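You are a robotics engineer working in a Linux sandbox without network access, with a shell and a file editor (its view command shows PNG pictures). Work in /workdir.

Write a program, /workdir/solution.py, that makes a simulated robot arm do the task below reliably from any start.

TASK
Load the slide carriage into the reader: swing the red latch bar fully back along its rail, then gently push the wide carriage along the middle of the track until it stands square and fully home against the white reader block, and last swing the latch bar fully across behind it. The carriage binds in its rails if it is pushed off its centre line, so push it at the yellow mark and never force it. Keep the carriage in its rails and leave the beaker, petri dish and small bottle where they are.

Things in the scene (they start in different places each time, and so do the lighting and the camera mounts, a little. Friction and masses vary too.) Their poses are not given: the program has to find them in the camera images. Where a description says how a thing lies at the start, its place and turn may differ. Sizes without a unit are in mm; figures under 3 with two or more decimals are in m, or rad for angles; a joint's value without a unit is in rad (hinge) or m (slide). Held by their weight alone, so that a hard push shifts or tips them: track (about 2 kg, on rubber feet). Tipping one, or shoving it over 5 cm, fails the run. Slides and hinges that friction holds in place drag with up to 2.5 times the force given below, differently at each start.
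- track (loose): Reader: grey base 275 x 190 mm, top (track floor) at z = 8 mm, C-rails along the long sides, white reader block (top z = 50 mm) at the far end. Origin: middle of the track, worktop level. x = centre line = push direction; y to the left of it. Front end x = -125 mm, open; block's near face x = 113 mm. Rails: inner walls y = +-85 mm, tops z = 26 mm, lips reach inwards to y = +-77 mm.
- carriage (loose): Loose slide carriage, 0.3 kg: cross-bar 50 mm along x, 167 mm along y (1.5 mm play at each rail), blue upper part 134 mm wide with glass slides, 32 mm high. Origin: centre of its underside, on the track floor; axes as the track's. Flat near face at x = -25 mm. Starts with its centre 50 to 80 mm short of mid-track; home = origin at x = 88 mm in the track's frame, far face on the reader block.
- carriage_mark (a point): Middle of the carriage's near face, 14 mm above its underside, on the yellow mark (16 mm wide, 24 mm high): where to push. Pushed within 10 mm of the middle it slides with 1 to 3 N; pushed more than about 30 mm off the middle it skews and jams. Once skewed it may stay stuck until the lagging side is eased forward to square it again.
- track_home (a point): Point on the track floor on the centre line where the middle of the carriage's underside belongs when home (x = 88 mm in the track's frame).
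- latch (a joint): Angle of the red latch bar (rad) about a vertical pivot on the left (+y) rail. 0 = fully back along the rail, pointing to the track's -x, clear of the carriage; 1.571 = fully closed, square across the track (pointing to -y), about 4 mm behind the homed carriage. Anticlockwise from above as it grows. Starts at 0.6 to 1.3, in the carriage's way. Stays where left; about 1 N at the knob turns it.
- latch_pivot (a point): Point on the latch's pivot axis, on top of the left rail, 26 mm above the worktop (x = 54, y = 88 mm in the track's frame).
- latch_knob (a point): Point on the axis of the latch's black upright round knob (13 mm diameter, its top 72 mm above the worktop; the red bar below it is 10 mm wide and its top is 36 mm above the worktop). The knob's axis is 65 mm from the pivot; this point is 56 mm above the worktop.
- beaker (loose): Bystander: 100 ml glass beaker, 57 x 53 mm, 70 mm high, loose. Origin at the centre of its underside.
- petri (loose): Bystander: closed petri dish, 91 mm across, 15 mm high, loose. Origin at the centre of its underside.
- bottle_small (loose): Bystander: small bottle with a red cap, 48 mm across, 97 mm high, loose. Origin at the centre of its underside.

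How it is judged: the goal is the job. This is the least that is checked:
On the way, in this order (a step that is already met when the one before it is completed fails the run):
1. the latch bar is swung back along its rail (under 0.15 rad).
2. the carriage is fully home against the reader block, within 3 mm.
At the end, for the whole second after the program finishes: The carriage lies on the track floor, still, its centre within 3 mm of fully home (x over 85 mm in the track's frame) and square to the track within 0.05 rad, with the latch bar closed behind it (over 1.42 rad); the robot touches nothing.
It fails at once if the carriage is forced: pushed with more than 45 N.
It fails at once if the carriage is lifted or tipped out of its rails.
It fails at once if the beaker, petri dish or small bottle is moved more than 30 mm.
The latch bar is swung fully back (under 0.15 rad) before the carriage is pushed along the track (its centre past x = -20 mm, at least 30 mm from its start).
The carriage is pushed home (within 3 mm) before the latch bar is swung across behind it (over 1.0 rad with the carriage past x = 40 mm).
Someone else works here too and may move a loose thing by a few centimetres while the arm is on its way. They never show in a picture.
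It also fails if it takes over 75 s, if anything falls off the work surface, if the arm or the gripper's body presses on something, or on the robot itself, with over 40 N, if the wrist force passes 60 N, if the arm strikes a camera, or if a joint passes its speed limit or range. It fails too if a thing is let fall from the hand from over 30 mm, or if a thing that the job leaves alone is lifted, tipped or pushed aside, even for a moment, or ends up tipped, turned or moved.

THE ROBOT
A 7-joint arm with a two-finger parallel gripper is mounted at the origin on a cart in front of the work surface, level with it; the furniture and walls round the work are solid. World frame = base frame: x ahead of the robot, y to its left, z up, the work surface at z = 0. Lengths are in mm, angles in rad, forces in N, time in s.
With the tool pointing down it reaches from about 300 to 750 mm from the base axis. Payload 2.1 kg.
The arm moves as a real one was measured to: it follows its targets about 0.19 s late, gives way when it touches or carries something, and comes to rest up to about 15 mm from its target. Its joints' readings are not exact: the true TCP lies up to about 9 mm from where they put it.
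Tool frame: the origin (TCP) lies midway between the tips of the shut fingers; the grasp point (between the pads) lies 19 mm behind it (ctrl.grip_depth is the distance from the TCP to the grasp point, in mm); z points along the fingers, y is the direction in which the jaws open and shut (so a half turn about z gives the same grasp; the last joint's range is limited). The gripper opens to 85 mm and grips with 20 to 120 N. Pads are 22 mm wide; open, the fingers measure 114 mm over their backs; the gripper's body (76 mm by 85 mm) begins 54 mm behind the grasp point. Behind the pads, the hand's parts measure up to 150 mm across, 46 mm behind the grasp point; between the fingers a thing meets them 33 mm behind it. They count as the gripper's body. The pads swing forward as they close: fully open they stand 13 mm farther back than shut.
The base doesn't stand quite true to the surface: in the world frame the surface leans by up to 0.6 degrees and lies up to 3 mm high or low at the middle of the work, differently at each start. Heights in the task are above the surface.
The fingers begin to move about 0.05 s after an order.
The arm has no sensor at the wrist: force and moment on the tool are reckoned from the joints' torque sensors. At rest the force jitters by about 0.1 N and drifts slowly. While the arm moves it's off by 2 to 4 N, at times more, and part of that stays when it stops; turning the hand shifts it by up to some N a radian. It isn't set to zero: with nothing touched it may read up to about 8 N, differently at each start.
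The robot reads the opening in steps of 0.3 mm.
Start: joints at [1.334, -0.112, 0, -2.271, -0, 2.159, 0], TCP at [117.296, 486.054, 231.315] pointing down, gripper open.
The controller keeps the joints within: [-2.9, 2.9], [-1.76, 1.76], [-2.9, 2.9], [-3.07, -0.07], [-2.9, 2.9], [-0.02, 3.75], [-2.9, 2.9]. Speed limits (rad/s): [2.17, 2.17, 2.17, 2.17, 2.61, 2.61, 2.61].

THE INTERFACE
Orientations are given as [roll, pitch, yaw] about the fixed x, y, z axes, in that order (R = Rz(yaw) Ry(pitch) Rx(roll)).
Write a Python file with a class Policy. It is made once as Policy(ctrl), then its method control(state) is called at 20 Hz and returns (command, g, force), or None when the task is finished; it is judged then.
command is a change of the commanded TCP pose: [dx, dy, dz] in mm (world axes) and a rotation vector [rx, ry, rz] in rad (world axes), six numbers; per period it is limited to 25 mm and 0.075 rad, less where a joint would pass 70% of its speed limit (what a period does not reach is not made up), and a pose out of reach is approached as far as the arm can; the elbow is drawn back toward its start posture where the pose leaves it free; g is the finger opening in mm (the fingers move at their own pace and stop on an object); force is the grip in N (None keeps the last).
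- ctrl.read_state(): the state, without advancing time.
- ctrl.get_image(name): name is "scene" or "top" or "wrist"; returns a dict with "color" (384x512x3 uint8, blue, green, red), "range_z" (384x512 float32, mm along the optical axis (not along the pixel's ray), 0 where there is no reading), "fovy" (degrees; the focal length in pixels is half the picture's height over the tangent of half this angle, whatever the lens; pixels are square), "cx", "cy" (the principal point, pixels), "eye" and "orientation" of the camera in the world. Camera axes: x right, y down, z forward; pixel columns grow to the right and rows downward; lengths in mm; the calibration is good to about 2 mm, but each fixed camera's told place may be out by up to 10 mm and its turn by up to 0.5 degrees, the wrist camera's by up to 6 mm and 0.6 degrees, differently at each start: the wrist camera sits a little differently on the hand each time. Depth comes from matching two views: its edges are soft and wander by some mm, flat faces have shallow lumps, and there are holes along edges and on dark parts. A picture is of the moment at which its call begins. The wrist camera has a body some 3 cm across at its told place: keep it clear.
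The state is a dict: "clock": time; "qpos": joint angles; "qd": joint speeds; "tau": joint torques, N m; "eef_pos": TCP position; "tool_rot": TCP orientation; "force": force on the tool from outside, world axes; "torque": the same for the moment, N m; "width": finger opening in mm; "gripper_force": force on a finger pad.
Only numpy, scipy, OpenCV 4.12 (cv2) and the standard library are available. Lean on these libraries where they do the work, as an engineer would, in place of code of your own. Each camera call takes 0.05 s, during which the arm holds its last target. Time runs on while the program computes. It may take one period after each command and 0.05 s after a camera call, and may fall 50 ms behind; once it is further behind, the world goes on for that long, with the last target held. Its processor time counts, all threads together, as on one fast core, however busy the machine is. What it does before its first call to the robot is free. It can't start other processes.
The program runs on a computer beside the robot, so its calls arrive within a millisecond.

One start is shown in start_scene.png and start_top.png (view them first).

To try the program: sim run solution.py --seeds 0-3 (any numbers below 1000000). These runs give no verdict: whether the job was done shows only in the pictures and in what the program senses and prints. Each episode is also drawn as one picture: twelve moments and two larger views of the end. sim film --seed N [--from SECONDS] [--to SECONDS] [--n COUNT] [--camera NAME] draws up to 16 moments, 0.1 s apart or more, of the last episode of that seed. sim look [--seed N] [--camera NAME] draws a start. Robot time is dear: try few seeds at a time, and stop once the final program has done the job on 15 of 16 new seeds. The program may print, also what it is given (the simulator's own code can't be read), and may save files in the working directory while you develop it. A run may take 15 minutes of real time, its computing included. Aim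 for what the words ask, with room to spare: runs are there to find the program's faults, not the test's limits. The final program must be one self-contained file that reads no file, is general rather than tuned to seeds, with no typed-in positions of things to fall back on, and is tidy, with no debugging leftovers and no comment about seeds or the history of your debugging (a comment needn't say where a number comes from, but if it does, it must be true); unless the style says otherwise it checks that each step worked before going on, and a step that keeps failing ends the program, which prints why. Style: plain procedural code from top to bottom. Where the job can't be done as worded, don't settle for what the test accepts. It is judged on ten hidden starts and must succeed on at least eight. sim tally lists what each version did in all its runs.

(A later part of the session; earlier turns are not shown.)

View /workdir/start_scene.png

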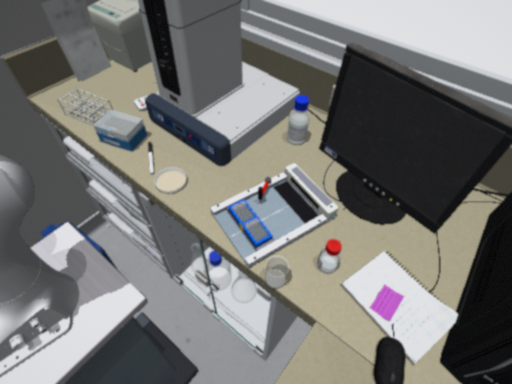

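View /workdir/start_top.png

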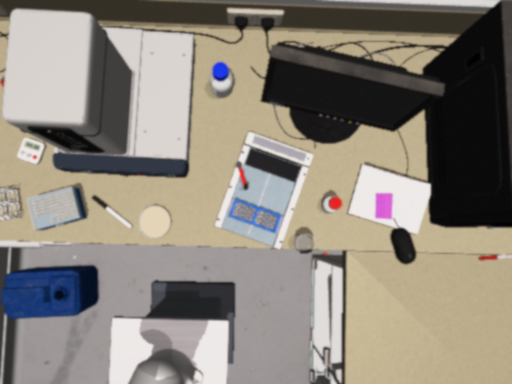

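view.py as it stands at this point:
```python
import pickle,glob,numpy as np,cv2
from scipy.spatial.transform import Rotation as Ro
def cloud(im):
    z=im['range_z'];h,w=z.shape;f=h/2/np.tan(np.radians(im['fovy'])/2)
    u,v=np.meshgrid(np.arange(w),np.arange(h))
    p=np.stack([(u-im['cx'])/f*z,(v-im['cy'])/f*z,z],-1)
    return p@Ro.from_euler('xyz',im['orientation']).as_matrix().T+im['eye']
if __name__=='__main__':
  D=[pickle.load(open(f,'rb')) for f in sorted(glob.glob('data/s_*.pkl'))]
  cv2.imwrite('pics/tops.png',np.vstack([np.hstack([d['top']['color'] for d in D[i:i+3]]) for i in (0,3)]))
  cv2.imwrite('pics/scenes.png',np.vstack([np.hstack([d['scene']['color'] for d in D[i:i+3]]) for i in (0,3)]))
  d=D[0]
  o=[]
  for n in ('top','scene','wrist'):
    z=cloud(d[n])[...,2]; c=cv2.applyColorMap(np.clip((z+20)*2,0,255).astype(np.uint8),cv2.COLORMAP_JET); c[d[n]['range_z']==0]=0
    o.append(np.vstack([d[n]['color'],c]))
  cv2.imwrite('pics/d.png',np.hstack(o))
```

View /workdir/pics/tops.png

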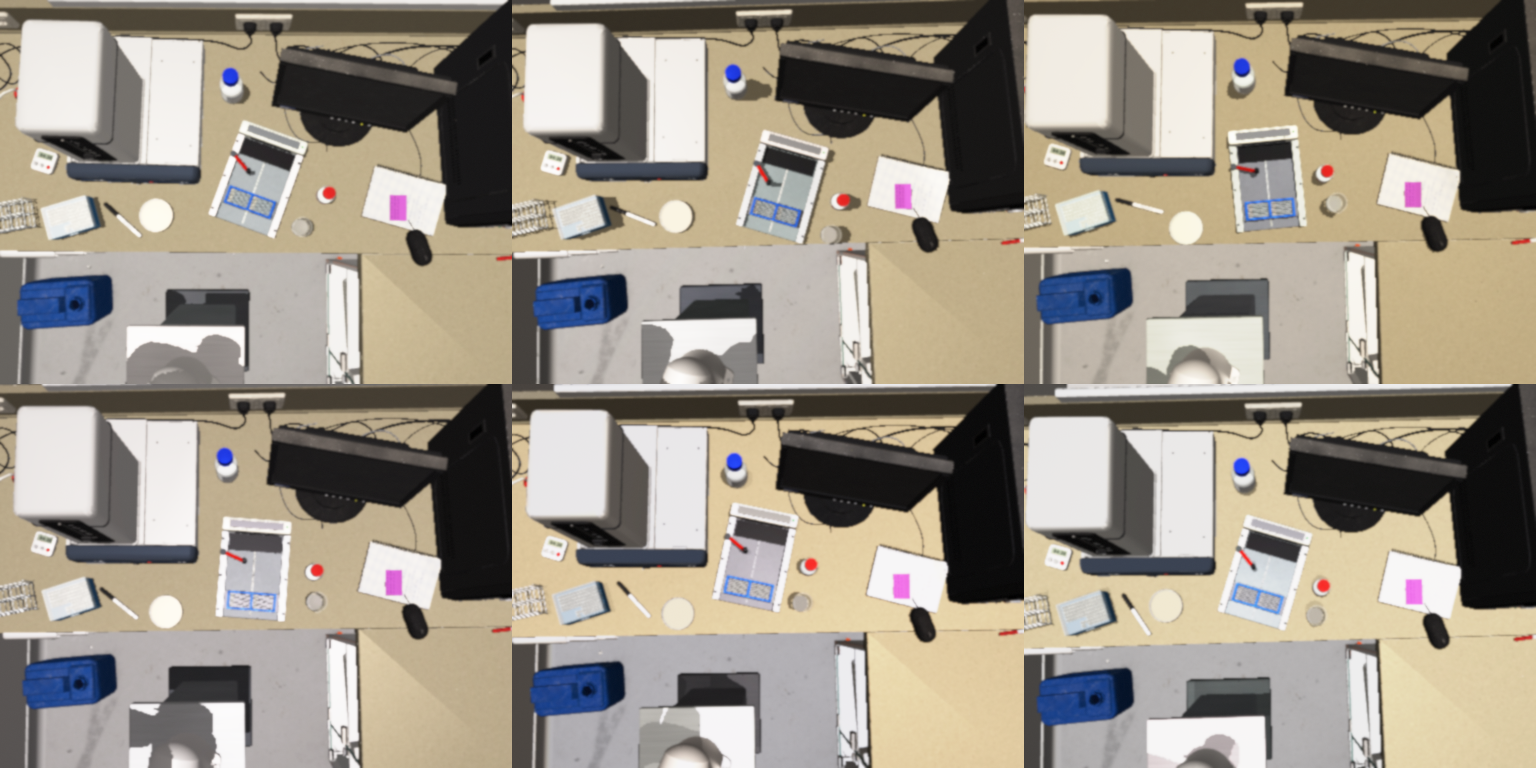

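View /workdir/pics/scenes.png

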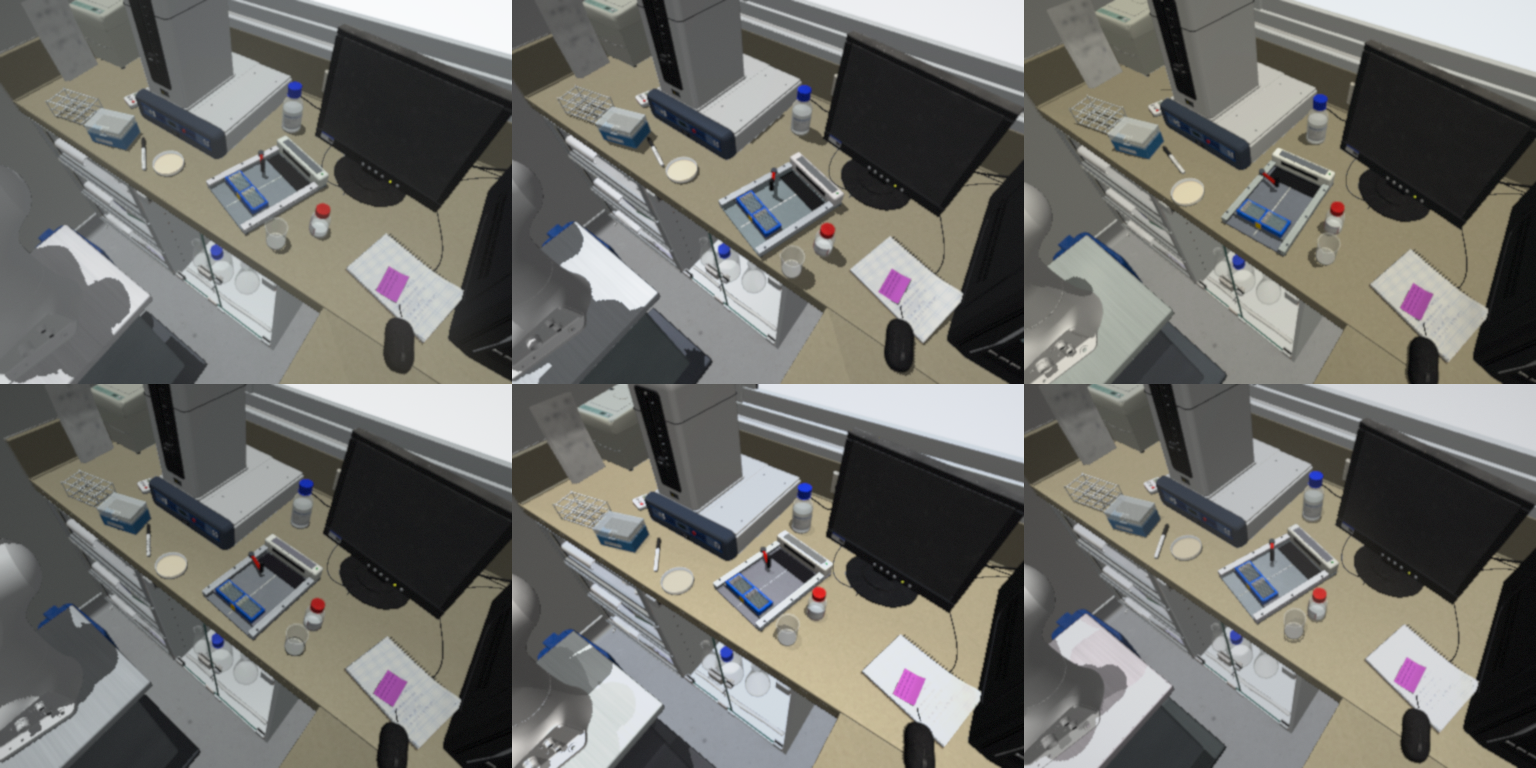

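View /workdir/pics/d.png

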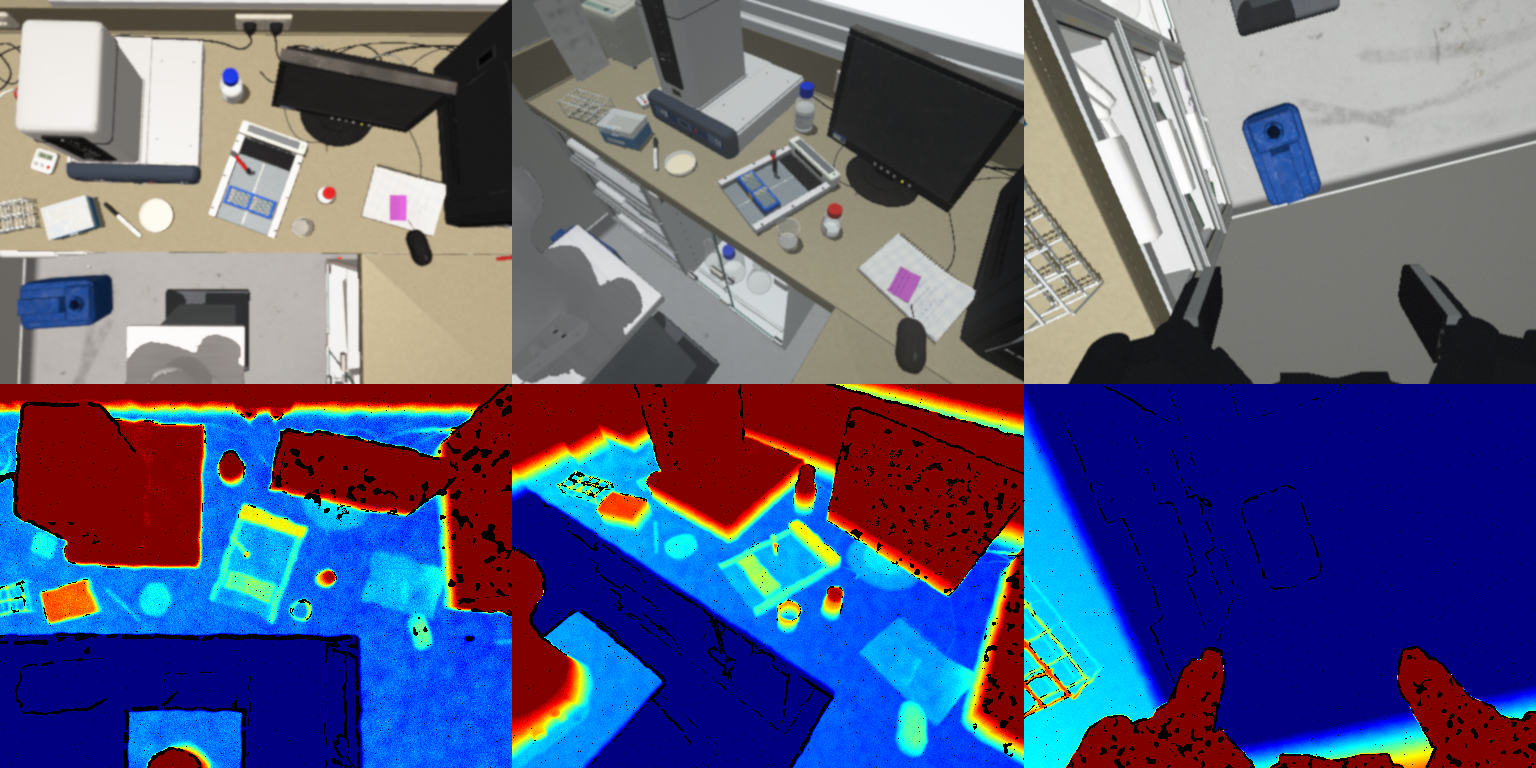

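```bash
cd /workdir; cat > hm.py <<'E'
from view import *
D=[pickle.load(open(f,'rb')) for f in sorted(glob.glob('data/s_*.pkl'))]
d=D[0]
P=np.vstack([cloud(d[n])[d[n]['range_z']>0] for n in('top','scene')])
np.set_printoptions(linewidth=250)
xs=np.arange(900,150,-25);ys=np.arange(500,-600,-30)
print('    ',' '.join('%4d'%y for y in ys))
for x in xs:
    r=[]
    for y in ys:
        m=(abs(P[:,0]-x)<12.5)&(abs(P[:,1]-y)<15)
        r.append('%4d'%max(-99,P[m,2].max()) if m.any() else '   .')
    print('%4d'%x,' '.join(r))
cv2.imwrite('pics/z.png',np.vstack([np.hstack([cv2.resize(d['top']['color'][110:260,190:360],None,fx=3,fy=3,interpolation=cv2.INTER_CUBIC) for d in D[i:i+3]]) for i in (0,3)]))
E
python3 hm.py
```

View /workdir/pics/z.png

```text
      500  470  440  410  380  350  320  290  260  230  200  170  140  110   80   50   20  -10  -40  -70 -100 -130 -160 -190 -220 -250 -280 -310 -340 -370 -400 -430 -460 -490 -520 -550 -580
 900   31   49    .    .    .  253    .    .    .  257  288  139  114  113  114  116  117  115  116  112   35   22   89  228   16   51    .  120  310    .  110  103    .   57  290   36  276
 875   35   56  121  193    .    .    .    .    .    .  347  206  128  116  117  118  115  119  114  122   29   63   13  245   17   31    .  150    .    .  123    .  122   91    .    .   52
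 850   28   50  130  155  238    .    .    .    .    .    .  403  281  117  117  117  117  118  116  112  129  105   53  247   23   47  239  246  329  223  228    .  182    .    .    .  299
 825   39   48    .  195  233  311  364  432  457  458  453  453  457  446  115  120  117  117  114   43  164  167  113  150  218   33  351  315  307  345  280  236  213  319    .    .    .
 800   50    .    .    .  263  303  351  436  468  470  471  471  469  468  118  116  116  115  114   47  169  171  162   24  315  370  369  363  358  357  333  348  311    .  280  271    .
 775   45    .    .  183    .  325  359  440  472  472  469  470  470  468  117  119  119  116  114   17  158  167  157   16  357  379  379  380  379  377  367  366  354  348  353  348  346
 750  224   36  152  178    .    .  386  443  469  468  471  469  468  468  114  117  117  117  115   16   17   66   19   16  210  375  379  381  380  380  379  379  377  378  374  363  358
 725  143  247    .    .  218    .    .  440  468  469  470  470  471  469  116  115  116  114  116   17   17   35   52   39   26   90  138  241  372  375  377  379  380  379  379  379  377
 700   31   43  258  272    .    .    .  442  470  470  470  469  469  467  121  115  116  119  120   19   16   48   67   65   59   41   25   17   24   94  105  250  297  374  378  378  378
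 675   23   43   86  270  261  283    .  447  469  470  470  469  468  466  116  117  117  117  118   17   16   47   64   66   66   64   61   43   23   25   26   27   28   22   97  163  368
 650   21   21   34  151  233  299  383  446  468  469  471  469  469  465  117  117  116  115  117   15   24   43   36   61   63   63   65   64   57   22   24   23   22   16   15   14   13
 625   19   19   28   36   62  282  348  447  470  469  470  469  469  466  120  117  118  117  116   16   23   50   33   23   24   58   64   64   59   16   18   11   11   16   14   12   11
 600   21   20   31   39   63   44  147  443  469  468  468  470  472  466  120  116  117  118  114   17   36   50   57   23   24   25   36   55   14   18   14   11   11   12   19   17   15
 575   21   23   25   35   58   87  110  126  385  393  429  438  410  411  123  125  124  122  120   21   43   39   75   80   27   27   40   39   18   42   15   15   16   17   21   24   25
 550   20   20   22   22   21   24  102  123  125  123  123  124  122  123  123  123  123  123  121   22   42   38   29   26   27   26   40   37   25   74   65   13   14   14   25   25   27
 525   42   45   25   27   38   44   30   50   29   49   78  109  109   93  109  112  113  114  114   29   42   51   49   43   24   29   41   31   64  107  107   16   15   15   25   28   27
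 500   54   64   48   43   43   69   81   90   84   18   19   19   18   32   35   27   18   17   18   37   48   52   50   53   50   40   37   14   52  107  105   16   17   26   26   25   28
 475   58   55   54   67   84   86   85   86   86   26   27   20   24   34   35   34   19   18   23   40   47   52   51   52   50   46   40   43   17   72  103   16   13   27   25   25   31
 450   73   69   62   69   86   88   86   86   87   85   29   28   27   36   32   33   20   19   17   40   23   24   49   51   51   44   68   75   73   15   14   14   14   25   24   24   26
 425   65   63   68   58   82   88   87   87   87   85   20   28   29   33   33   31   19   18   19   22   19   22   24   23   41   40   73   76   71   14   14   13   13   11   17   21   23
 400   29   23   31   49   78   87   86   85   84   21   21   20   28   28   31   30   20   18   17   17   16   17   17   19   42   40   53   70   70   17   14   15   14   17   17   16   15
 375   24   23   22   23   22   82   72   21   20   22   21   18   19   21   17   19   16   20   16   18   16   16   16   15   13   17   18   18   13   13   15   13   14   15   15   16   13
 350   23   23   20   21   21   19   20   18   18   20   20   21   18   18   16   17   16   16   17   14   15   15   13   12   12   10   13   12   11   12   11   10   16   19   14   16   16
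 325  -52  -53  -50  -48  -99  -99  -99  -99  -99  -99  -99  -99  -99  -99  -99  -99  -99  -99  -99  -99  -99  -99  -99  -99  -99  -99  -99  -99  -99  -99  -99  -99  -99   17   14   18   18
 300  -99  -99  -99  -99  -99  -99  -99  -99  -99  -99  -99  -99  -99  -99  -99  -99  -99  -99  -99  -99  -99  -99  -99  -99  -99  -99  -99  -99  -99  -99  -99  -99  -99   16   17   15   16
 275  -99  -99  -99  -99  -99  -99  -99  -99  -99  -99  -99  -99  -99  -99  -99  -99  -99  -99  -99  -99  -99  -99  -99  -99  -99  -99  -99  -99  -99  -99  -99  -99  -99   13   16   16   16
 250  -99  -99  -99  -99  -99  -99  -99  -99  -99  -99  -99  -99  -99  -99  -99  -99  -99  -99  -99  -99  -99  -99  -99  -99  -99  -99  -99  -99  -99  -99  -99  -99  -99   15   12   13   16
 225  -99  -99  -99  -99  -99  -99  -99  -99  -99  -99  -99  -99  -99  -99  -99  -99  -99  -99  -99  -99  -99  -99  -99  -99  -99  -99  -99  -99  -99  -99  -99  -99  -99   16   18   17   14
 200  -99  -99  -99  -99  -99  -99  -99  -99  -99  -99  -99  -99  -99  -99  -99  -99  -99  -99  -99  -99  -99  -99  -99  -99  -99  -99  -99  -99  -99  -99  -99  -99  -99   13   17   15   17
 175  -99  -39  -10   22  -99  -99  -99  -99  -99  -99  -99  -99  -99  -99  -99  -99  -99  -99  -99  -99  -99  -99  -99  -99  -99  -99  -99  -99  -99  -99  -99  -99  -99   12   16   14   14
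```

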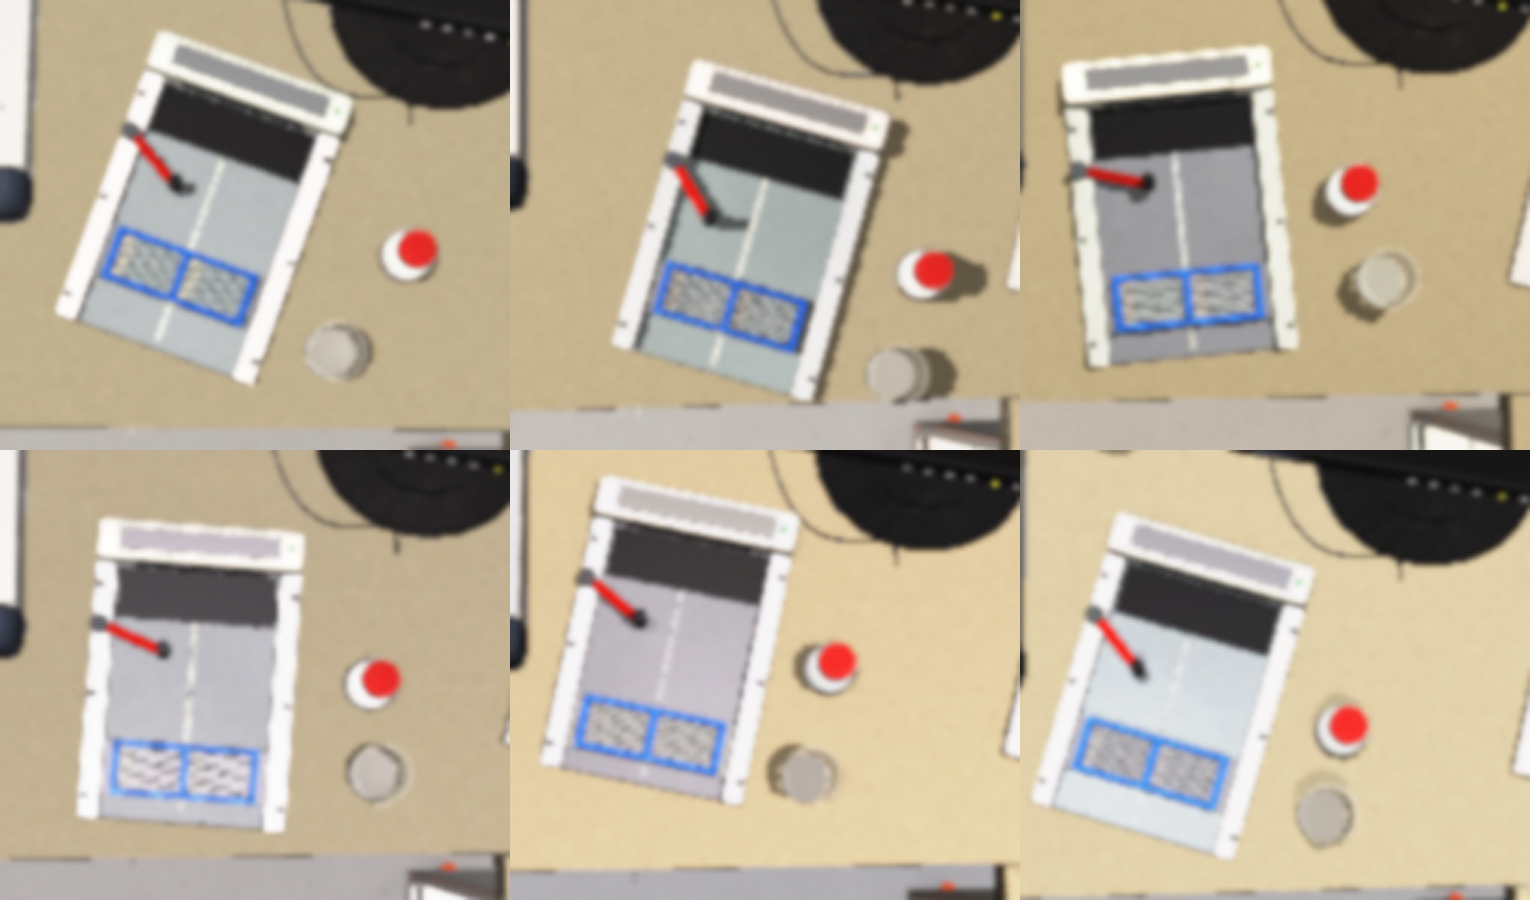

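```bash
cd /workdir; cat > exp1.py <<'E'
import numpy as np, pickle, time, cv2
from scipy.spatial.transform import Rotation as Ro
def cloud(im):
    z=im['range_z'];h,w=z.shape;f=h/2/np.tan(np.radians(im['fovy'])/2)
    u,v=np.meshgrid(np.arange(w),np.arange(h))
    p=np.stack([(u-im['cx'])/f*z,(v-im['cy'])/f*z,z],-1)
    return p@Ro.from_euler('xyz',im['orientation']).as_matrix().T+im['eye']
def down(y,t=0): return Ro.from_euler('xyz',[np.pi,-t,y])
class Policy:
    def __init__(s, ctrl): s.c=ctrl; s.g=s.job(); s.log=[]; s.ims=[]; s.w=85
    def control(s, st):
        s.st=st
        r=next(s.g,None)
        s.log.append((st,s.p.copy(),s.R.as_rotvec()))
        if r is None: pickle.dump((s.log,s.ims),open('/workdir/data/e1_%d.pkl'%int(time.time()*1000),'wb'))
        return r
    def go(s,p,R):
        d=np.r_[p-s.p,(R*s.R.inv()).as_rotvec()]; s.p=np.array(p,float); s.R=R
        return d,s.w,20
    def move(s,p,R,T,wait=1.0):
        p0,R0=s.p,s.R;n=int(T*20);rv=(R*R0.inv()).as_rotvec()
        for i in range(1,n+1):
            a=i/n;a=a*a*(3-2*a)
            yield s.go(p0+(np.array(p)-p0)*a,Ro.from_rotvec(rv*a)*R0)
        for i in range(int(wait*20)): yield s.go(s.p,s.R)
        print('%.1f'%s.st['clock'],np.round(s.p,1),np.round(s.st['eef_pos']-s.p,1),np.round((Ro.from_euler('xyz',s.st['tool_rot'])*s.R.inv()).as_rotvec(),3),np.round(s.st['force'],1))
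    def snap(s,n='wrist'):
        im=s.c.get_image(n); im['st']=s.c.read_state(); im['name']=n; s.ims.append(im); return im
    def job(s):
        s.p=s.st['eef_pos'].copy(); s.R=Ro.from_euler('xyz',s.st['tool_rot'])
        s.snap()
        im=s.snap('top');P=cloud(im);h=cv2.cvtColor(im['color'],cv2.COLOR_BGR2HSV)
        m=(h[...,0]>100)&(h[...,0]<125)&(h[...,1]>120)&(h[...,2]>120)&(P[...,2]>15)&(P[...,2]<70)&(P[...,1]<0)
        (cx,cy),(a,b),an=cv2.minAreaRect(P[m][:,:2].astype(np.float32)); yaw=np.radians(an if a<b else an+90); yaw=(yaw+np.pi/2)%np.pi-np.pi/2
        print(cx,cy,a,b,yaw)
        T=lambda x,y,z: np.array([cx,cy,0])+Ro.from_euler('z',yaw).apply([x+65,y,z])
        s.w=0
        yield from s.move([300,250,260],down(.7),1.5,0.5)
        s.snap()
        yield from s.move([400,-50,260],down(0),1.5,0.5)
        yield from s.move(T(0,0,230),down(yaw),1.5); s.snap(); s.snap('top'); s.snap('scene')
        yield from s.move(T(0,0,160),down(yaw),1); s.snap()
        s.w=30
        yield from s.move(T(10,35,110),down(yaw),1); s.snap()
        yield from s.move(T(10,35,110),down(yaw+.8),1); s.snap()
        yield from s.move(T(10,35,110),down(yaw-.8),2); s.snap(); s.snap('scene')
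        s.w=0
        yield from s.move(T(-110,0,110),down(yaw,.2),2); s.snap(); s.snap('scene')
        yield from s.move(T(60,0,110),down(yaw,.2),5); s.snap(); s.snap('scene')
        for d in (2,4,6,8,10): yield from s.move(T(60,d,110),down(yaw,.2),.2,.6)
        for d in (2,4,6,8,10): yield from s.move(T(60-d,10,110),down(yaw,.2),.2,.6)
        s.w=85
        yield from s.move(T(0,0,160),down(yaw),1); s.snap()
E
sim run exp1.py --seeds 2; ls pics data
```

```text
seed 2: ran (36.6 s)
  peaks (forces smoothed over 0.04 s; joint_speed as a share of its limit): {'wrist_N': 1.23, 'joint_speed': 0.45}
  printed:
    449.26531982421875 -220.62742614746094 135.5633544921875 50.34706115722656 -0.30996611822264963
    2.1 [300. 250. 260.] [ 3.8  5.3 -3.5] [0.009 0.001 0.006] [-1.4 -1.2 -4.1]
    4.2 [400. -50. 260.] [-6.8  0.8 -2.7] [-0.01   0.01  -0.008] [-0.9 -1.4 -0.5]
    6.7 [ 511.2 -240.5  230. ] [-4.4  2.  -3.3] [-0.013  0.006 -0.005] [-2.2 -0.7 -1.6]
    8.8 [ 511.2 -240.5  160. ] [-3.4  1.7 -1.2] [-0.007  0.019 -0.006] [-1.1 -2.8 -1.9]
    10.8 [ 531.4 -210.2  110. ] [-4.5  2.1 -0.6] [-0.002  0.015  0.012] [-1.6 -2.7 -3.6]
    12.9 [ 531.4 -210.2  110. ] [-3.2  5.4 -0.7] [ 0.014  0.009 -0.019] [ 0.2 -2.4 -2.7]
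    15.9 [ 531.4 -210.2  110. ] [-4.5  1.3 -0. ] [-0.008  0.016  0.013] [-3.6  1.7 -1.5]
    19.1 [ 406.4 -206.9  110. ] [ 0.4  3.  -4.8] [ 0.004  0.022 -0.005] [-1.3  1.2 -1.1]
    25.1 [ 568.3 -258.8  110. ] [-3.   3.5 -1. ] [-0.007 -0.012  0.007] [-1.2 -1.2 -0.6]
    26.1 [ 568.9 -256.9  110. ] [-2.7  3.5 -1. ] [-0.006 -0.012  0.006] [-1.4 -2.1 -0.6]
    26.9 [ 569.5 -254.9  110. ] [-2.5  3.5 -1. ] [-0.004 -0.013  0.006] [-2.6 -3.6 -2.3]
    27.6 [ 570.1 -253.   110. ] [-2.4  3.3 -1. ] [-0.003 -0.014  0.005] [-3.  -3.3 -2.4]
    28.4 [ 570.7 -251.1  110. ] [-2.2  3.  -1. ] [-0.001 -0.014  0.005] [-1.8 -2.2 -2.8]
    29.2 [ 571.4 -249.2  110. ] [-2.2  2.6 -1. ] [-0.001 -0.014  0.004] [-0.9 -2.3 -1.7]
    30.1 [ 569.5 -248.6  110. ] [-0.3  2.  -1. ] [-0.001 -0.014  0.004] [-1.  -2.4 -1.5]
    30.9 [ 567.5 -248.   110. ] [ 1.6  1.4 -1. ] [-0.    -0.014  0.004] [-1.  -2.3 -1.6]
    31.6 [ 565.6 -247.4  110. ] [ 2.9  1.1 -1.7] [ 0.    -0.013  0.004] [-0.7 -2.  -2. ]
    32.5 [ 563.7 -246.8  110. ] [ 3.4  1.1 -3. ] [ 0.001 -0.01   0.004] [-1.7 -1.4 -2.8]
    33.2 [ 561.8 -246.2  110. ] [ 3.9  1.1 -4.3] [ 0.002 -0.008  0.004] [-1.6 -1.  -2.1]
    35.2 [ 511.2 -240.5  160. ] [ 4.3  5.8 -6. ] [ 0.007 -0.018  0.007] [-0.8 -1.  -3.9]
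seed 2 drawn, picture: /workdir/pics/film_7_2.png
1 run
data:
e1_1799216994188.pkl
s_1799216834892.pkl
s_1799216834973.pkl
s_1799216834984.pkl
s_1799216834996.pkl
s_1799216840838.pkl
s_1799216840930.pkl

pics:
d.png
film_7_2.png
scenes.png
tops.png
z.png
```

```bash
cd /workdir; cat > v2.py <<'E'
from view import *
log,ims=pickle.load(open(glob.glob('data/e1_*')[0],'rb'))
W=[i for i in ims if i['name']=='wrist'][1:]
cv2.imwrite('pics/w.png',np.vstack([np.hstack([d['color'] for d in W[i:i+3]]) for i in (0,3,6)]))
def dc(d):
    z=cloud(d)[...,2]; c=cv2.applyColorMap(np.clip((z+10)*2.5,0,255).astype(np.uint8),cv2.COLORMAP_JET); c[d['range_z']==0]=0; return c
cv2.imwrite('pics/wd.png',np.vstack([np.hstack([dc(d) for d in W[i:i+3]]) for i in (0,3,6)]))
for d in W:
    R=Ro.from_euler('xyz',d['st']['tool_rot']); print(R.inv().apply(d['eye']-d['st']['eef_pos']),(R.inv()*Ro.from_euler('xyz',d['orientation'])).as_euler('xyz'),d['st']['width'])
E
python3 v2.py
```

View /workdir/pics/w.png

View /workdir/pics/wd.png

View /workdir/pics/film_7_2.png

```text
[ -83.72596348   12.49046626 -144.26837292] [-3.30469396e-01  1.56312635e-03 -1.57197879e+00] 0.0
[ -83.81297911   12.41291353 -144.33321279] [-3.30506287e-01 -3.06720869e-04 -1.57167217e+00] 0.0
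[ -83.79430363   12.41000382 -144.37490169] [-3.30574500e-01 -3.84852642e-04 -1.57181967e+00] 0.0
[ -83.80353047   12.53442659 -144.3375896 ] [-3.30566859e-01 -1.20107877e-04 -1.57174596e+00] 29.868000000000002
[ -83.80398005   12.44997338 -144.33598581] [-3.30552342e-01 -4.59010762e-05 -1.57169815e+00] 29.868000000000002
[ -83.73628225   12.51935446 -144.3188842 ] [-3.30678988e-01 -1.20791737e-04 -1.57185435e+00] 29.868000000000002
[ -83.78863109   12.35384217 -144.33286058] [-3.30550262e-01 -4.35441029e-05 -1.57178659e+00] 0.0
[ -83.80830192   12.45863522 -144.32121155] [-3.30567749e-01 -9.98600349e-05 -1.57171544e+00] 0.0
[ -83.79642325   12.43098365 -144.33155087] [-3.30584056e-01 -3.92928137e-07 -1.57170888e+00] 84.888
```

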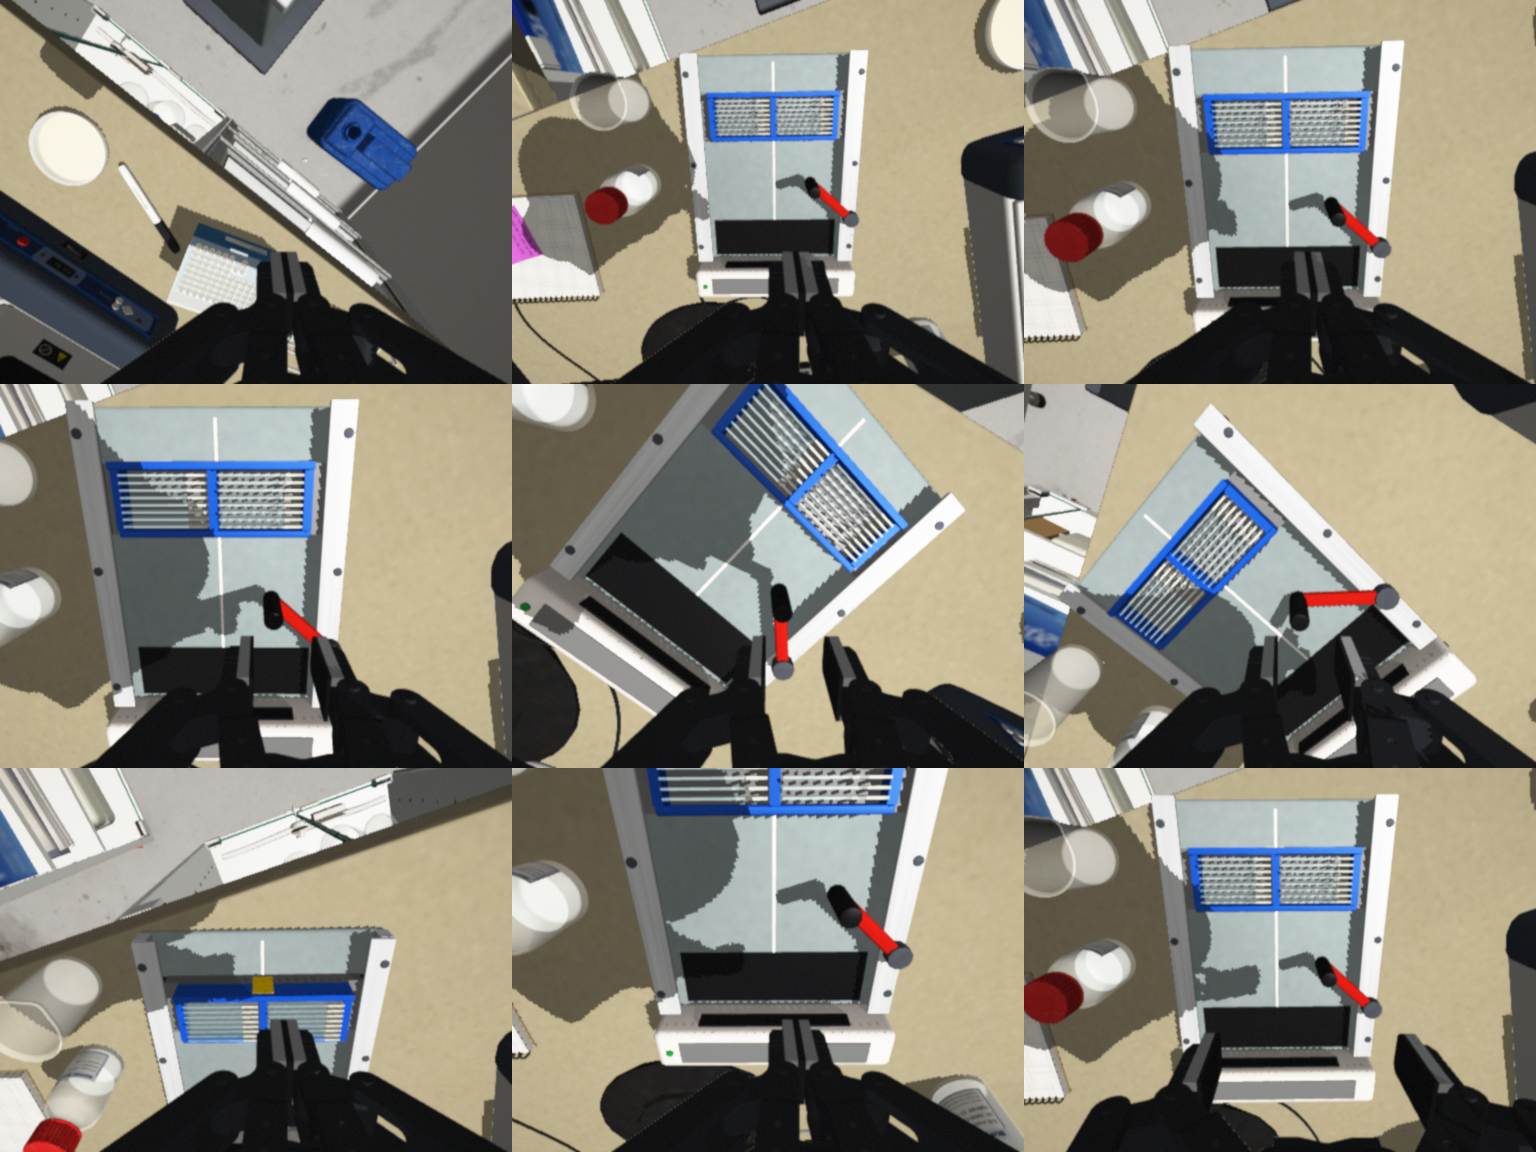

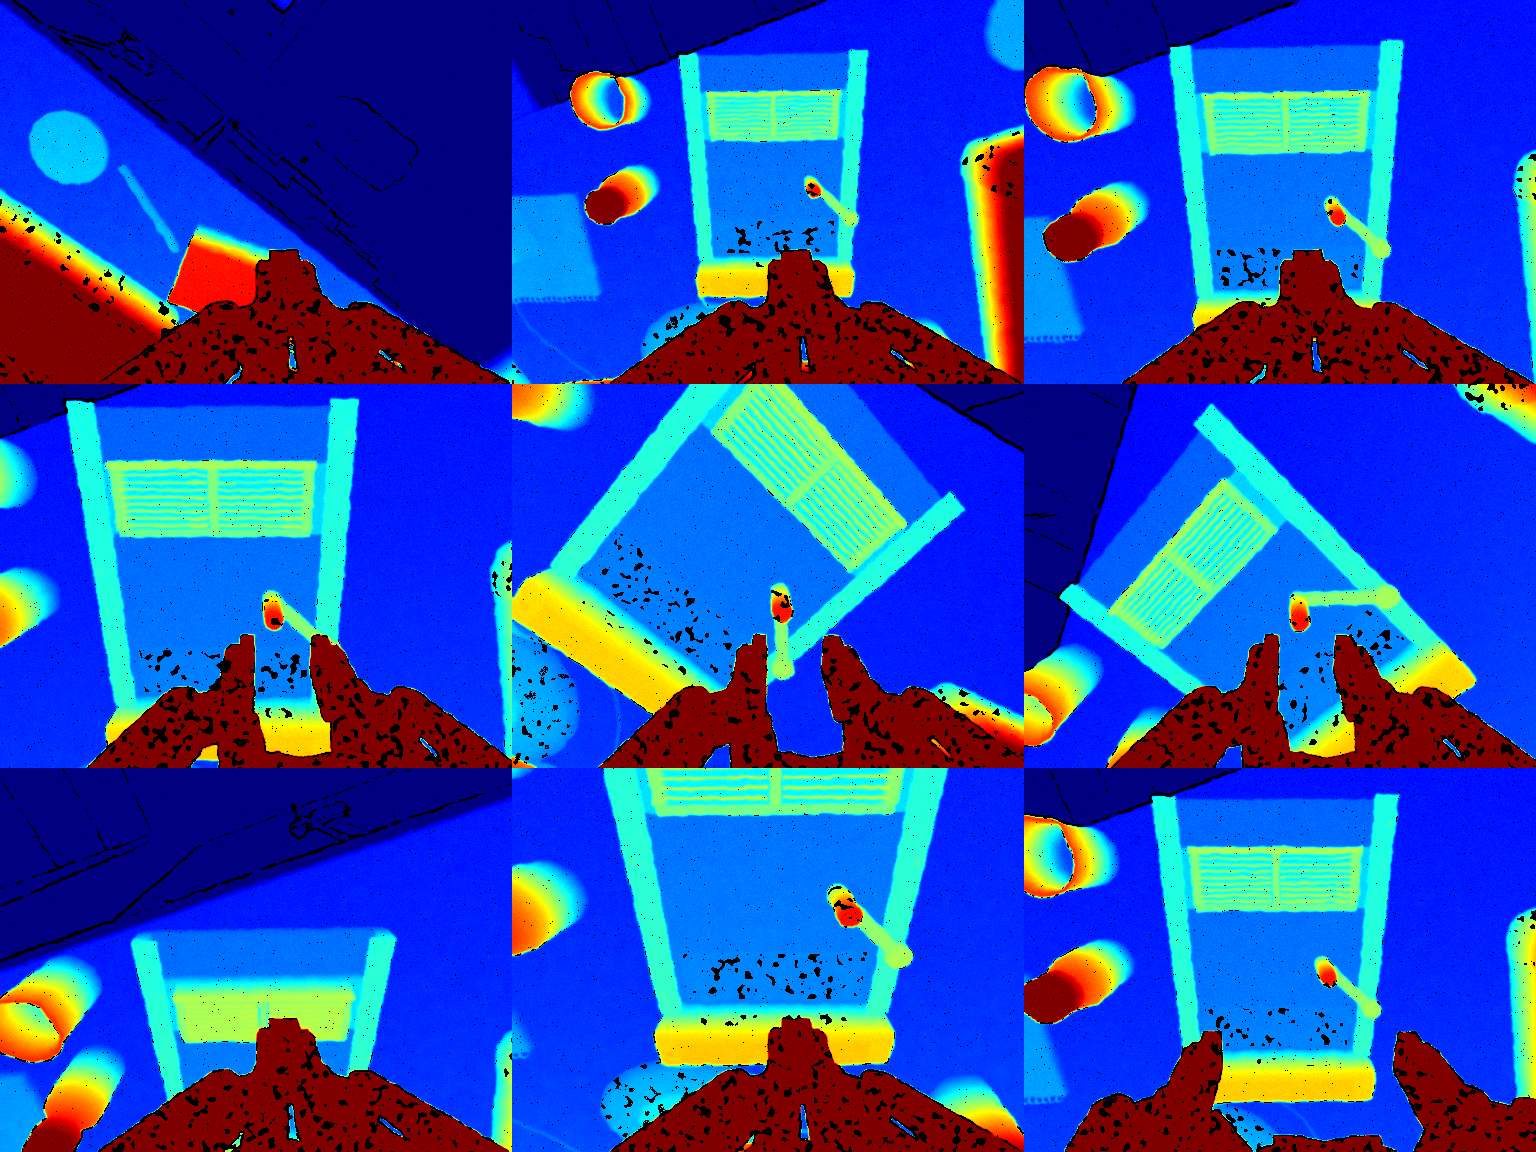

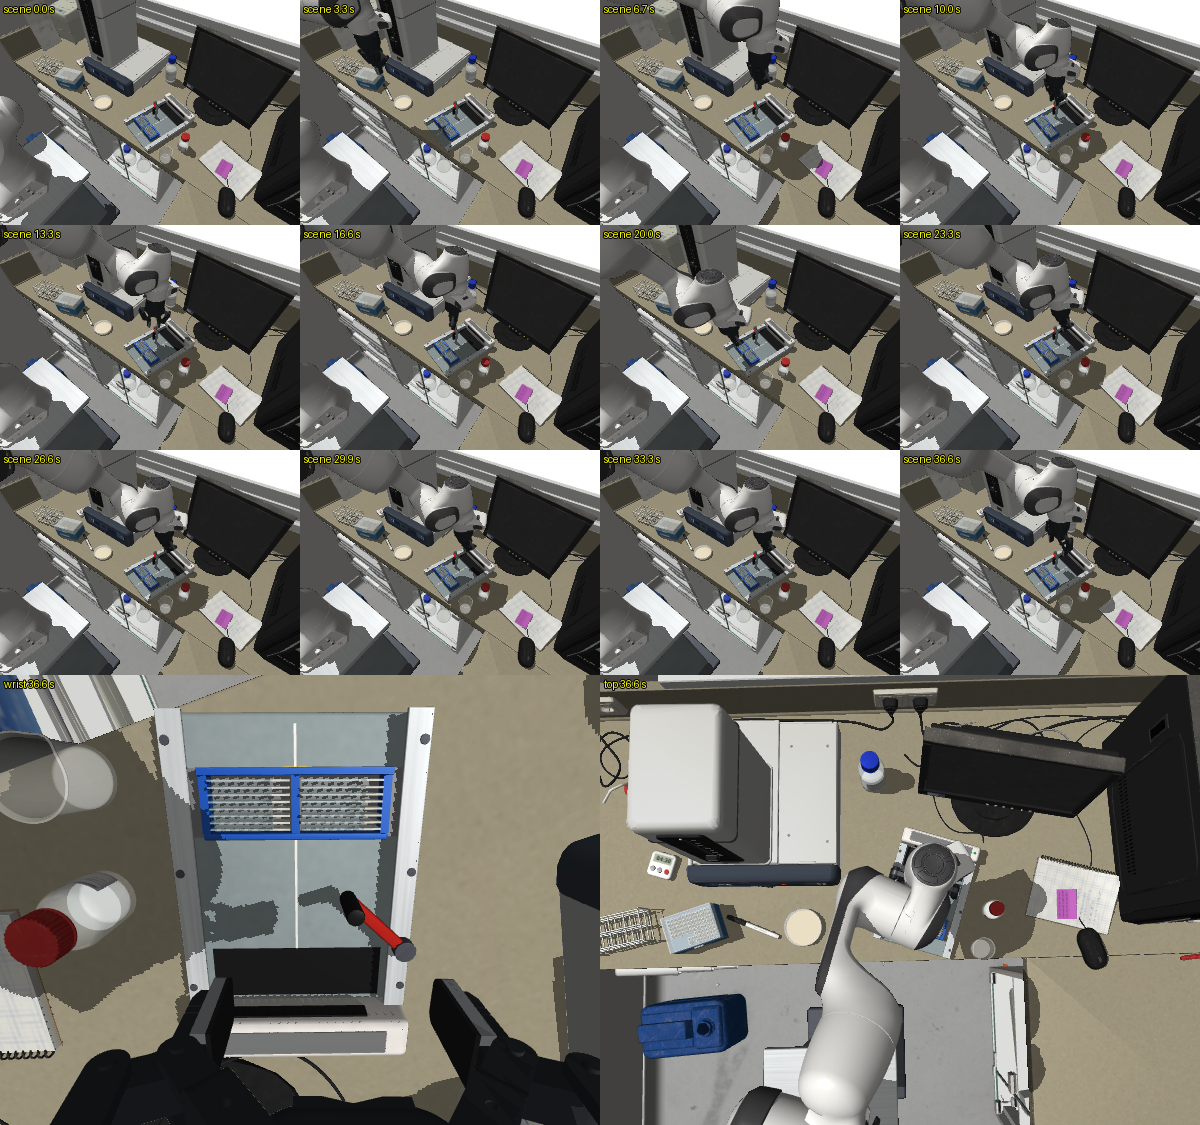

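```bash
cd /workdir; cat > v3.py <<'E'
from view import *
log,ims=pickle.load(open(glob.glob('data/e1_*')[0],'rb'))
W=[i for i in ims if i['name']=='wrist']
def plot(P,C,a,b,ra,rb,s):
    im=np.full((int((rb[1]-rb[0])*s),int((ra[1]-ra[0])*s),3),200,np.uint8)
    for g in range(-300,300,10):
        cv2.line(im,(int((g-ra[0])*s),0),(int((g-ra[0])*s),9999),(0,0,255) if g==0 else (150,150,150) if g%50==0 else (185,185,185))
        cv2.line(im,(0,int((rb[1]-g)*s)),(9999,int((rb[1]-g)*s)),(0,0,255) if g==0 else (150,150,150) if g%50==0 else (185,185,185))
    for p,c in zip(P,C): cv2.circle(im,(int((p[a]-ra[0])*s),int((rb[1]-p[b])*s)),1,tuple(int(x) for x in c),-1)
    return im
if __name__=='__main__':
  rows=[]
  for d in (W[2],W[4],W[0]):
    R=Ro.from_euler('xyz',d['st']['tool_rot']); ok=(d['range_z']>0)&(d['range_z']<200)
    P=R.inv().apply(cloud(d)[ok]-d['st']['eef_pos']); C=d['color'][ok]
    P[:,2]*=-1
    rows.append(np.hstack([plot(P,C,1,2,(-80,80),(-10,90),4),plot(P,C,0,2,(-50,30),(-10,90),4)]))
  cv2.imwrite('pics/f.png',np.vstack(rows))
  np.set_printoptions(precision=1,suppress=True,linewidth=200)
  for st,p,r in log[290:490:3]: print('%.2f'%st['clock'],p,st['eef_pos']-p,st['force'])
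E
python3 v3.py
```

View /workdir/pics/f.png

```text
14.95 [ 531.4 -210.2  110. ] [-4.5  1.3 -0. ] [-1.6  0.1 -3. ]
15.10 [ 531.4 -210.2  110. ] [-4.5  1.3 -0. ] [-3.6  1.8 -2.5]
15.25 [ 531.4 -210.2  110. ] [-4.5  1.3 -0. ] [-3.5  1.  -2.3]
15.40 [ 531.4 -210.2  110. ] [-4.5  1.3 -0. ] [-3.1  1.2 -1.9]
15.55 [ 531.4 -210.2  110. ] [-4.5  1.3 -0. ] [-3.3  1.5 -1.6]
15.70 [ 531.4 -210.2  110. ] [-4.5  1.3 -0. ] [-3.3  1.4 -1.6]
15.85 [ 531.4 -210.2  110. ] [-4.5  1.3 -0. ] [-3.6  1.7 -1.7]
16.10 [ 530.5 -210.1  110. ] [-3.5  1.6 -0. ] [-3.7  1.7 -1. ]
16.25 [ 526. -210.  110.] [ 1.   1.6 -0.1] [-3.2  1.2 -1.3]
16.40 [ 518.4 -209.8  110. ] [ 8.7  1.8 -0.8] [-2.6  0.8 -1.7]
16.55 [ 508.2 -209.6  110. ] [17.1  1.7 -4.4] [-0.4 -0.1 -0.9]
16.70 [ 496.2 -209.3  110. ] [22.8  1.1 -7.5] [-0.9 -1.3 -2.4]
16.85 [ 482.8 -208.9  110. ] [26.2  0.3 -8.2] [-1.6 -1.1 -3. ]
17.00 [ 468.9 -208.5  110. ] [27.8 -0.1 -7.7] [-1.  -0.6 -5.1]
17.15 [ 454.9 -208.2  110. ] [28.  -0.1 -7.4] [-3.  -0.6 -3.9]
17.30 [ 441.6 -207.8  110. ] [26.9 -0.1 -7.3] [-1. -1. -3.]
17.45 [ 429.6 -207.5  110. ] [24.4 -0.5 -7.3] [-0.6  0.3 -4.5]
17.60 [ 419.4 -207.2  110. ] [20.8 -0.6 -7.2] [-0.9 -1.9 -1.4]
17.75 [ 411.8 -207.   110. ] [16.5  0.4 -6.9] [-1.  -0.1 -3.6]
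17.90 [ 407.3 -206.9  110. ] [11.6  2.2 -6.5] [-1.8 -0.7 -2.9]
18.05 [ 406.4 -206.9  110. ] [ 5.6  3.2 -6. ] [-0.6 -1.7 -2.1]
18.20 [ 406.4 -206.9  110. ] [ 1.8  3.9 -5.4] [-0.7  0.1 -0.5]
18.35 [ 406.4 -206.9  110. ] [ 1.   4.3 -4.9] [-0.6  0.6 -0.5]
18.50 [ 406.4 -206.9  110. ] [ 1.   4.1 -4.8] [-1.   0.9 -0.6]
18.65 [ 406.4 -206.9  110. ] [ 0.8  3.8 -4.8] [-1.   0.6 -0.8]
18.80 [ 406.4 -206.9  110. ] [ 0.6  3.5 -4.8] [-1.   1.  -0.9]
18.95 [ 406.4 -206.9  110. ] [ 0.5  3.2 -4.8] [-1.   1.4 -0.9]
19.20 [ 406.6 -207.   110. ] [ 0.1  2.8 -4.8] [-1.5  1.6 -1.4]
19.35 [ 407.6 -207.3  110. ] [-1.   3.  -4.8] [-1.2  1.6 -1.2]
19.50 [ 409.4 -207.8  110. ] [-2.7  3.4 -4.8] [-1.   1.7 -1.6]
19.65 [ 411.9 -208.6  110. ] [-5.1  4.1 -4.7] [-1.7  1.7 -1.5]
19.80 [ 415.  -209.7  110. ] [-8.   5.1 -4.5] [-1.6  1.4 -1.6]
19.95 [ 418.9 -210.9  110. ] [-10.9   6.4  -4. ] [-1.2  1.5 -2.7]
20.10 [ 423.2 -212.3  110. ] [-12.6   7.1  -2. ] [-3.4 -0.1 -3.7]
20.25 [ 428.2 -213.9  110. ] [-13.8   7.6   0.1] [-2.8 -0.3 -4.4]
20.40 [ 433.6 -215.6  110. ] [-14.9   7.8   0.9] [-2.5 -0.9 -3.9]
20.55 [ 439.4 -217.5  110. ] [-15.6   7.8   0.9] [-1.4 -1.4 -3.8]
20.70 [ 445.5 -219.4  110. ] [-16.    7.7   0.7] [-1.7 -1.2 -3. ]
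20.85 [ 452.  -221.5  110. ] [-16.3   7.4   0.7] [-2.7 -1.6 -3.1]
21.00 [ 458.8 -223.7  110. ] [-16.4   7.2   0.7] [-2.3  0.5 -2.4]
21.15 [ 465.7 -225.9  110. ] [-16.4   6.8   0.6] [-2.3 -0.6 -2.4]
21.30 [ 472.9 -228.2  110. ] [-16.3   6.5   0.6] [-2.1 -0.4 -3.8]
21.45 [ 480.1 -230.5  110. ] [-16.3   6.2   0.4] [-2.1 -0.4 -3. ]
21.60 [ 487.4 -232.8  110. ] [-16.4   6.2   0.4] [-2.1 -1.3 -2.2]
21.75 [ 494.6 -235.2  110. ] [-16.5   6.1   0.4] [-3.  -0.7 -1.7]
21.90 [ 501.9 -237.5  110. ] [-16.4   6.1   0.4] [-1.7 -3.  -2.8]
22.05 [ 509.  -239.8  110. ] [-16.3   6.1   0.4] [-1.6 -2.9 -4.1]
22.20 [ 515.9 -242.   110. ] [-16.    6.2   0.3] [-2.5  1.1 -1.8]
22.35 [ 522.7 -244.1  110. ] [-15.6   6.2   0.3] [-2.1 -0.9 -2.4]
22.50 [ 529.2 -246.2  110. ] [-15.2   6.2   0.2] [-3.3 -2.9 -3.2]
22.65 [ 535.4 -248.2  110. ] [-14.7   6.2   0.1] [-3.5 -1.9 -3.1]
22.80 [ 541.2 -250.1  110. ] [-14.    6.1   0.1] [-2.3 -1.1 -1.8]
22.95 [ 546.6 -251.8  110. ] [-13.3   6.    0. ] [-1.6 -0.8 -1.5]
23.10 [ 551.5 -253.4  110. ] [-12.5   5.8  -0.1] [-3.5 -0.9 -1.1]
23.25 [ 555.9 -254.8  110. ] [-11.6   5.6  -0.2] [-2.9 -0.4 -1.2]
23.40 [ 559.7 -256.   110. ] [-10.6   5.4  -0.3] [-3.9 -0.4 -1.5]
23.55 [ 562.9 -257.   110. ] [-9.4  5.2 -0.4] [-3.3 -1.3 -1. ]
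23.70 [ 565.4 -257.8  110. ] [-8.2  4.9 -0.5] [-3.3 -0.9 -1.6]
23.85 [ 567.1 -258.4  110. ] [-6.9  4.5 -0.6] [-2.9 -2.1 -0.2]
24.00 [ 568.1 -258.7  110. ] [-5.6  4.  -0.7] [-2.3 -0.2 -0.8]
24.15 [ 568.3 -258.8  110. ] [-4.1  3.7 -0.8] [-1.6 -0.5 -0.4]
24.30 [ 568.3 -258.8  110. ] [-3.3  3.4 -1. ] [-1.5 -0.7 -0.5]
24.45 [ 568.3 -258.8  110. ] [-3.1  3.3 -1. ] [-1.3 -0.9 -0.6]
24.60 [ 568.3 -258.8  110. ] [-3.   3.4 -1.1] [-1.3 -0.9 -0.5]
24.75 [ 568.3 -258.8  110. ] [-3.   3.4 -1. ] [-1.4 -1.1 -0.5]
24.90 [ 568.3 -258.8  110. ] [-3.   3.4 -1.1] [-1.3 -1.3 -0.4]
25.05 [ 568.3 -258.8  110. ] [-3.   3.5 -1.1] [-1.3 -1.3 -0.6]
```

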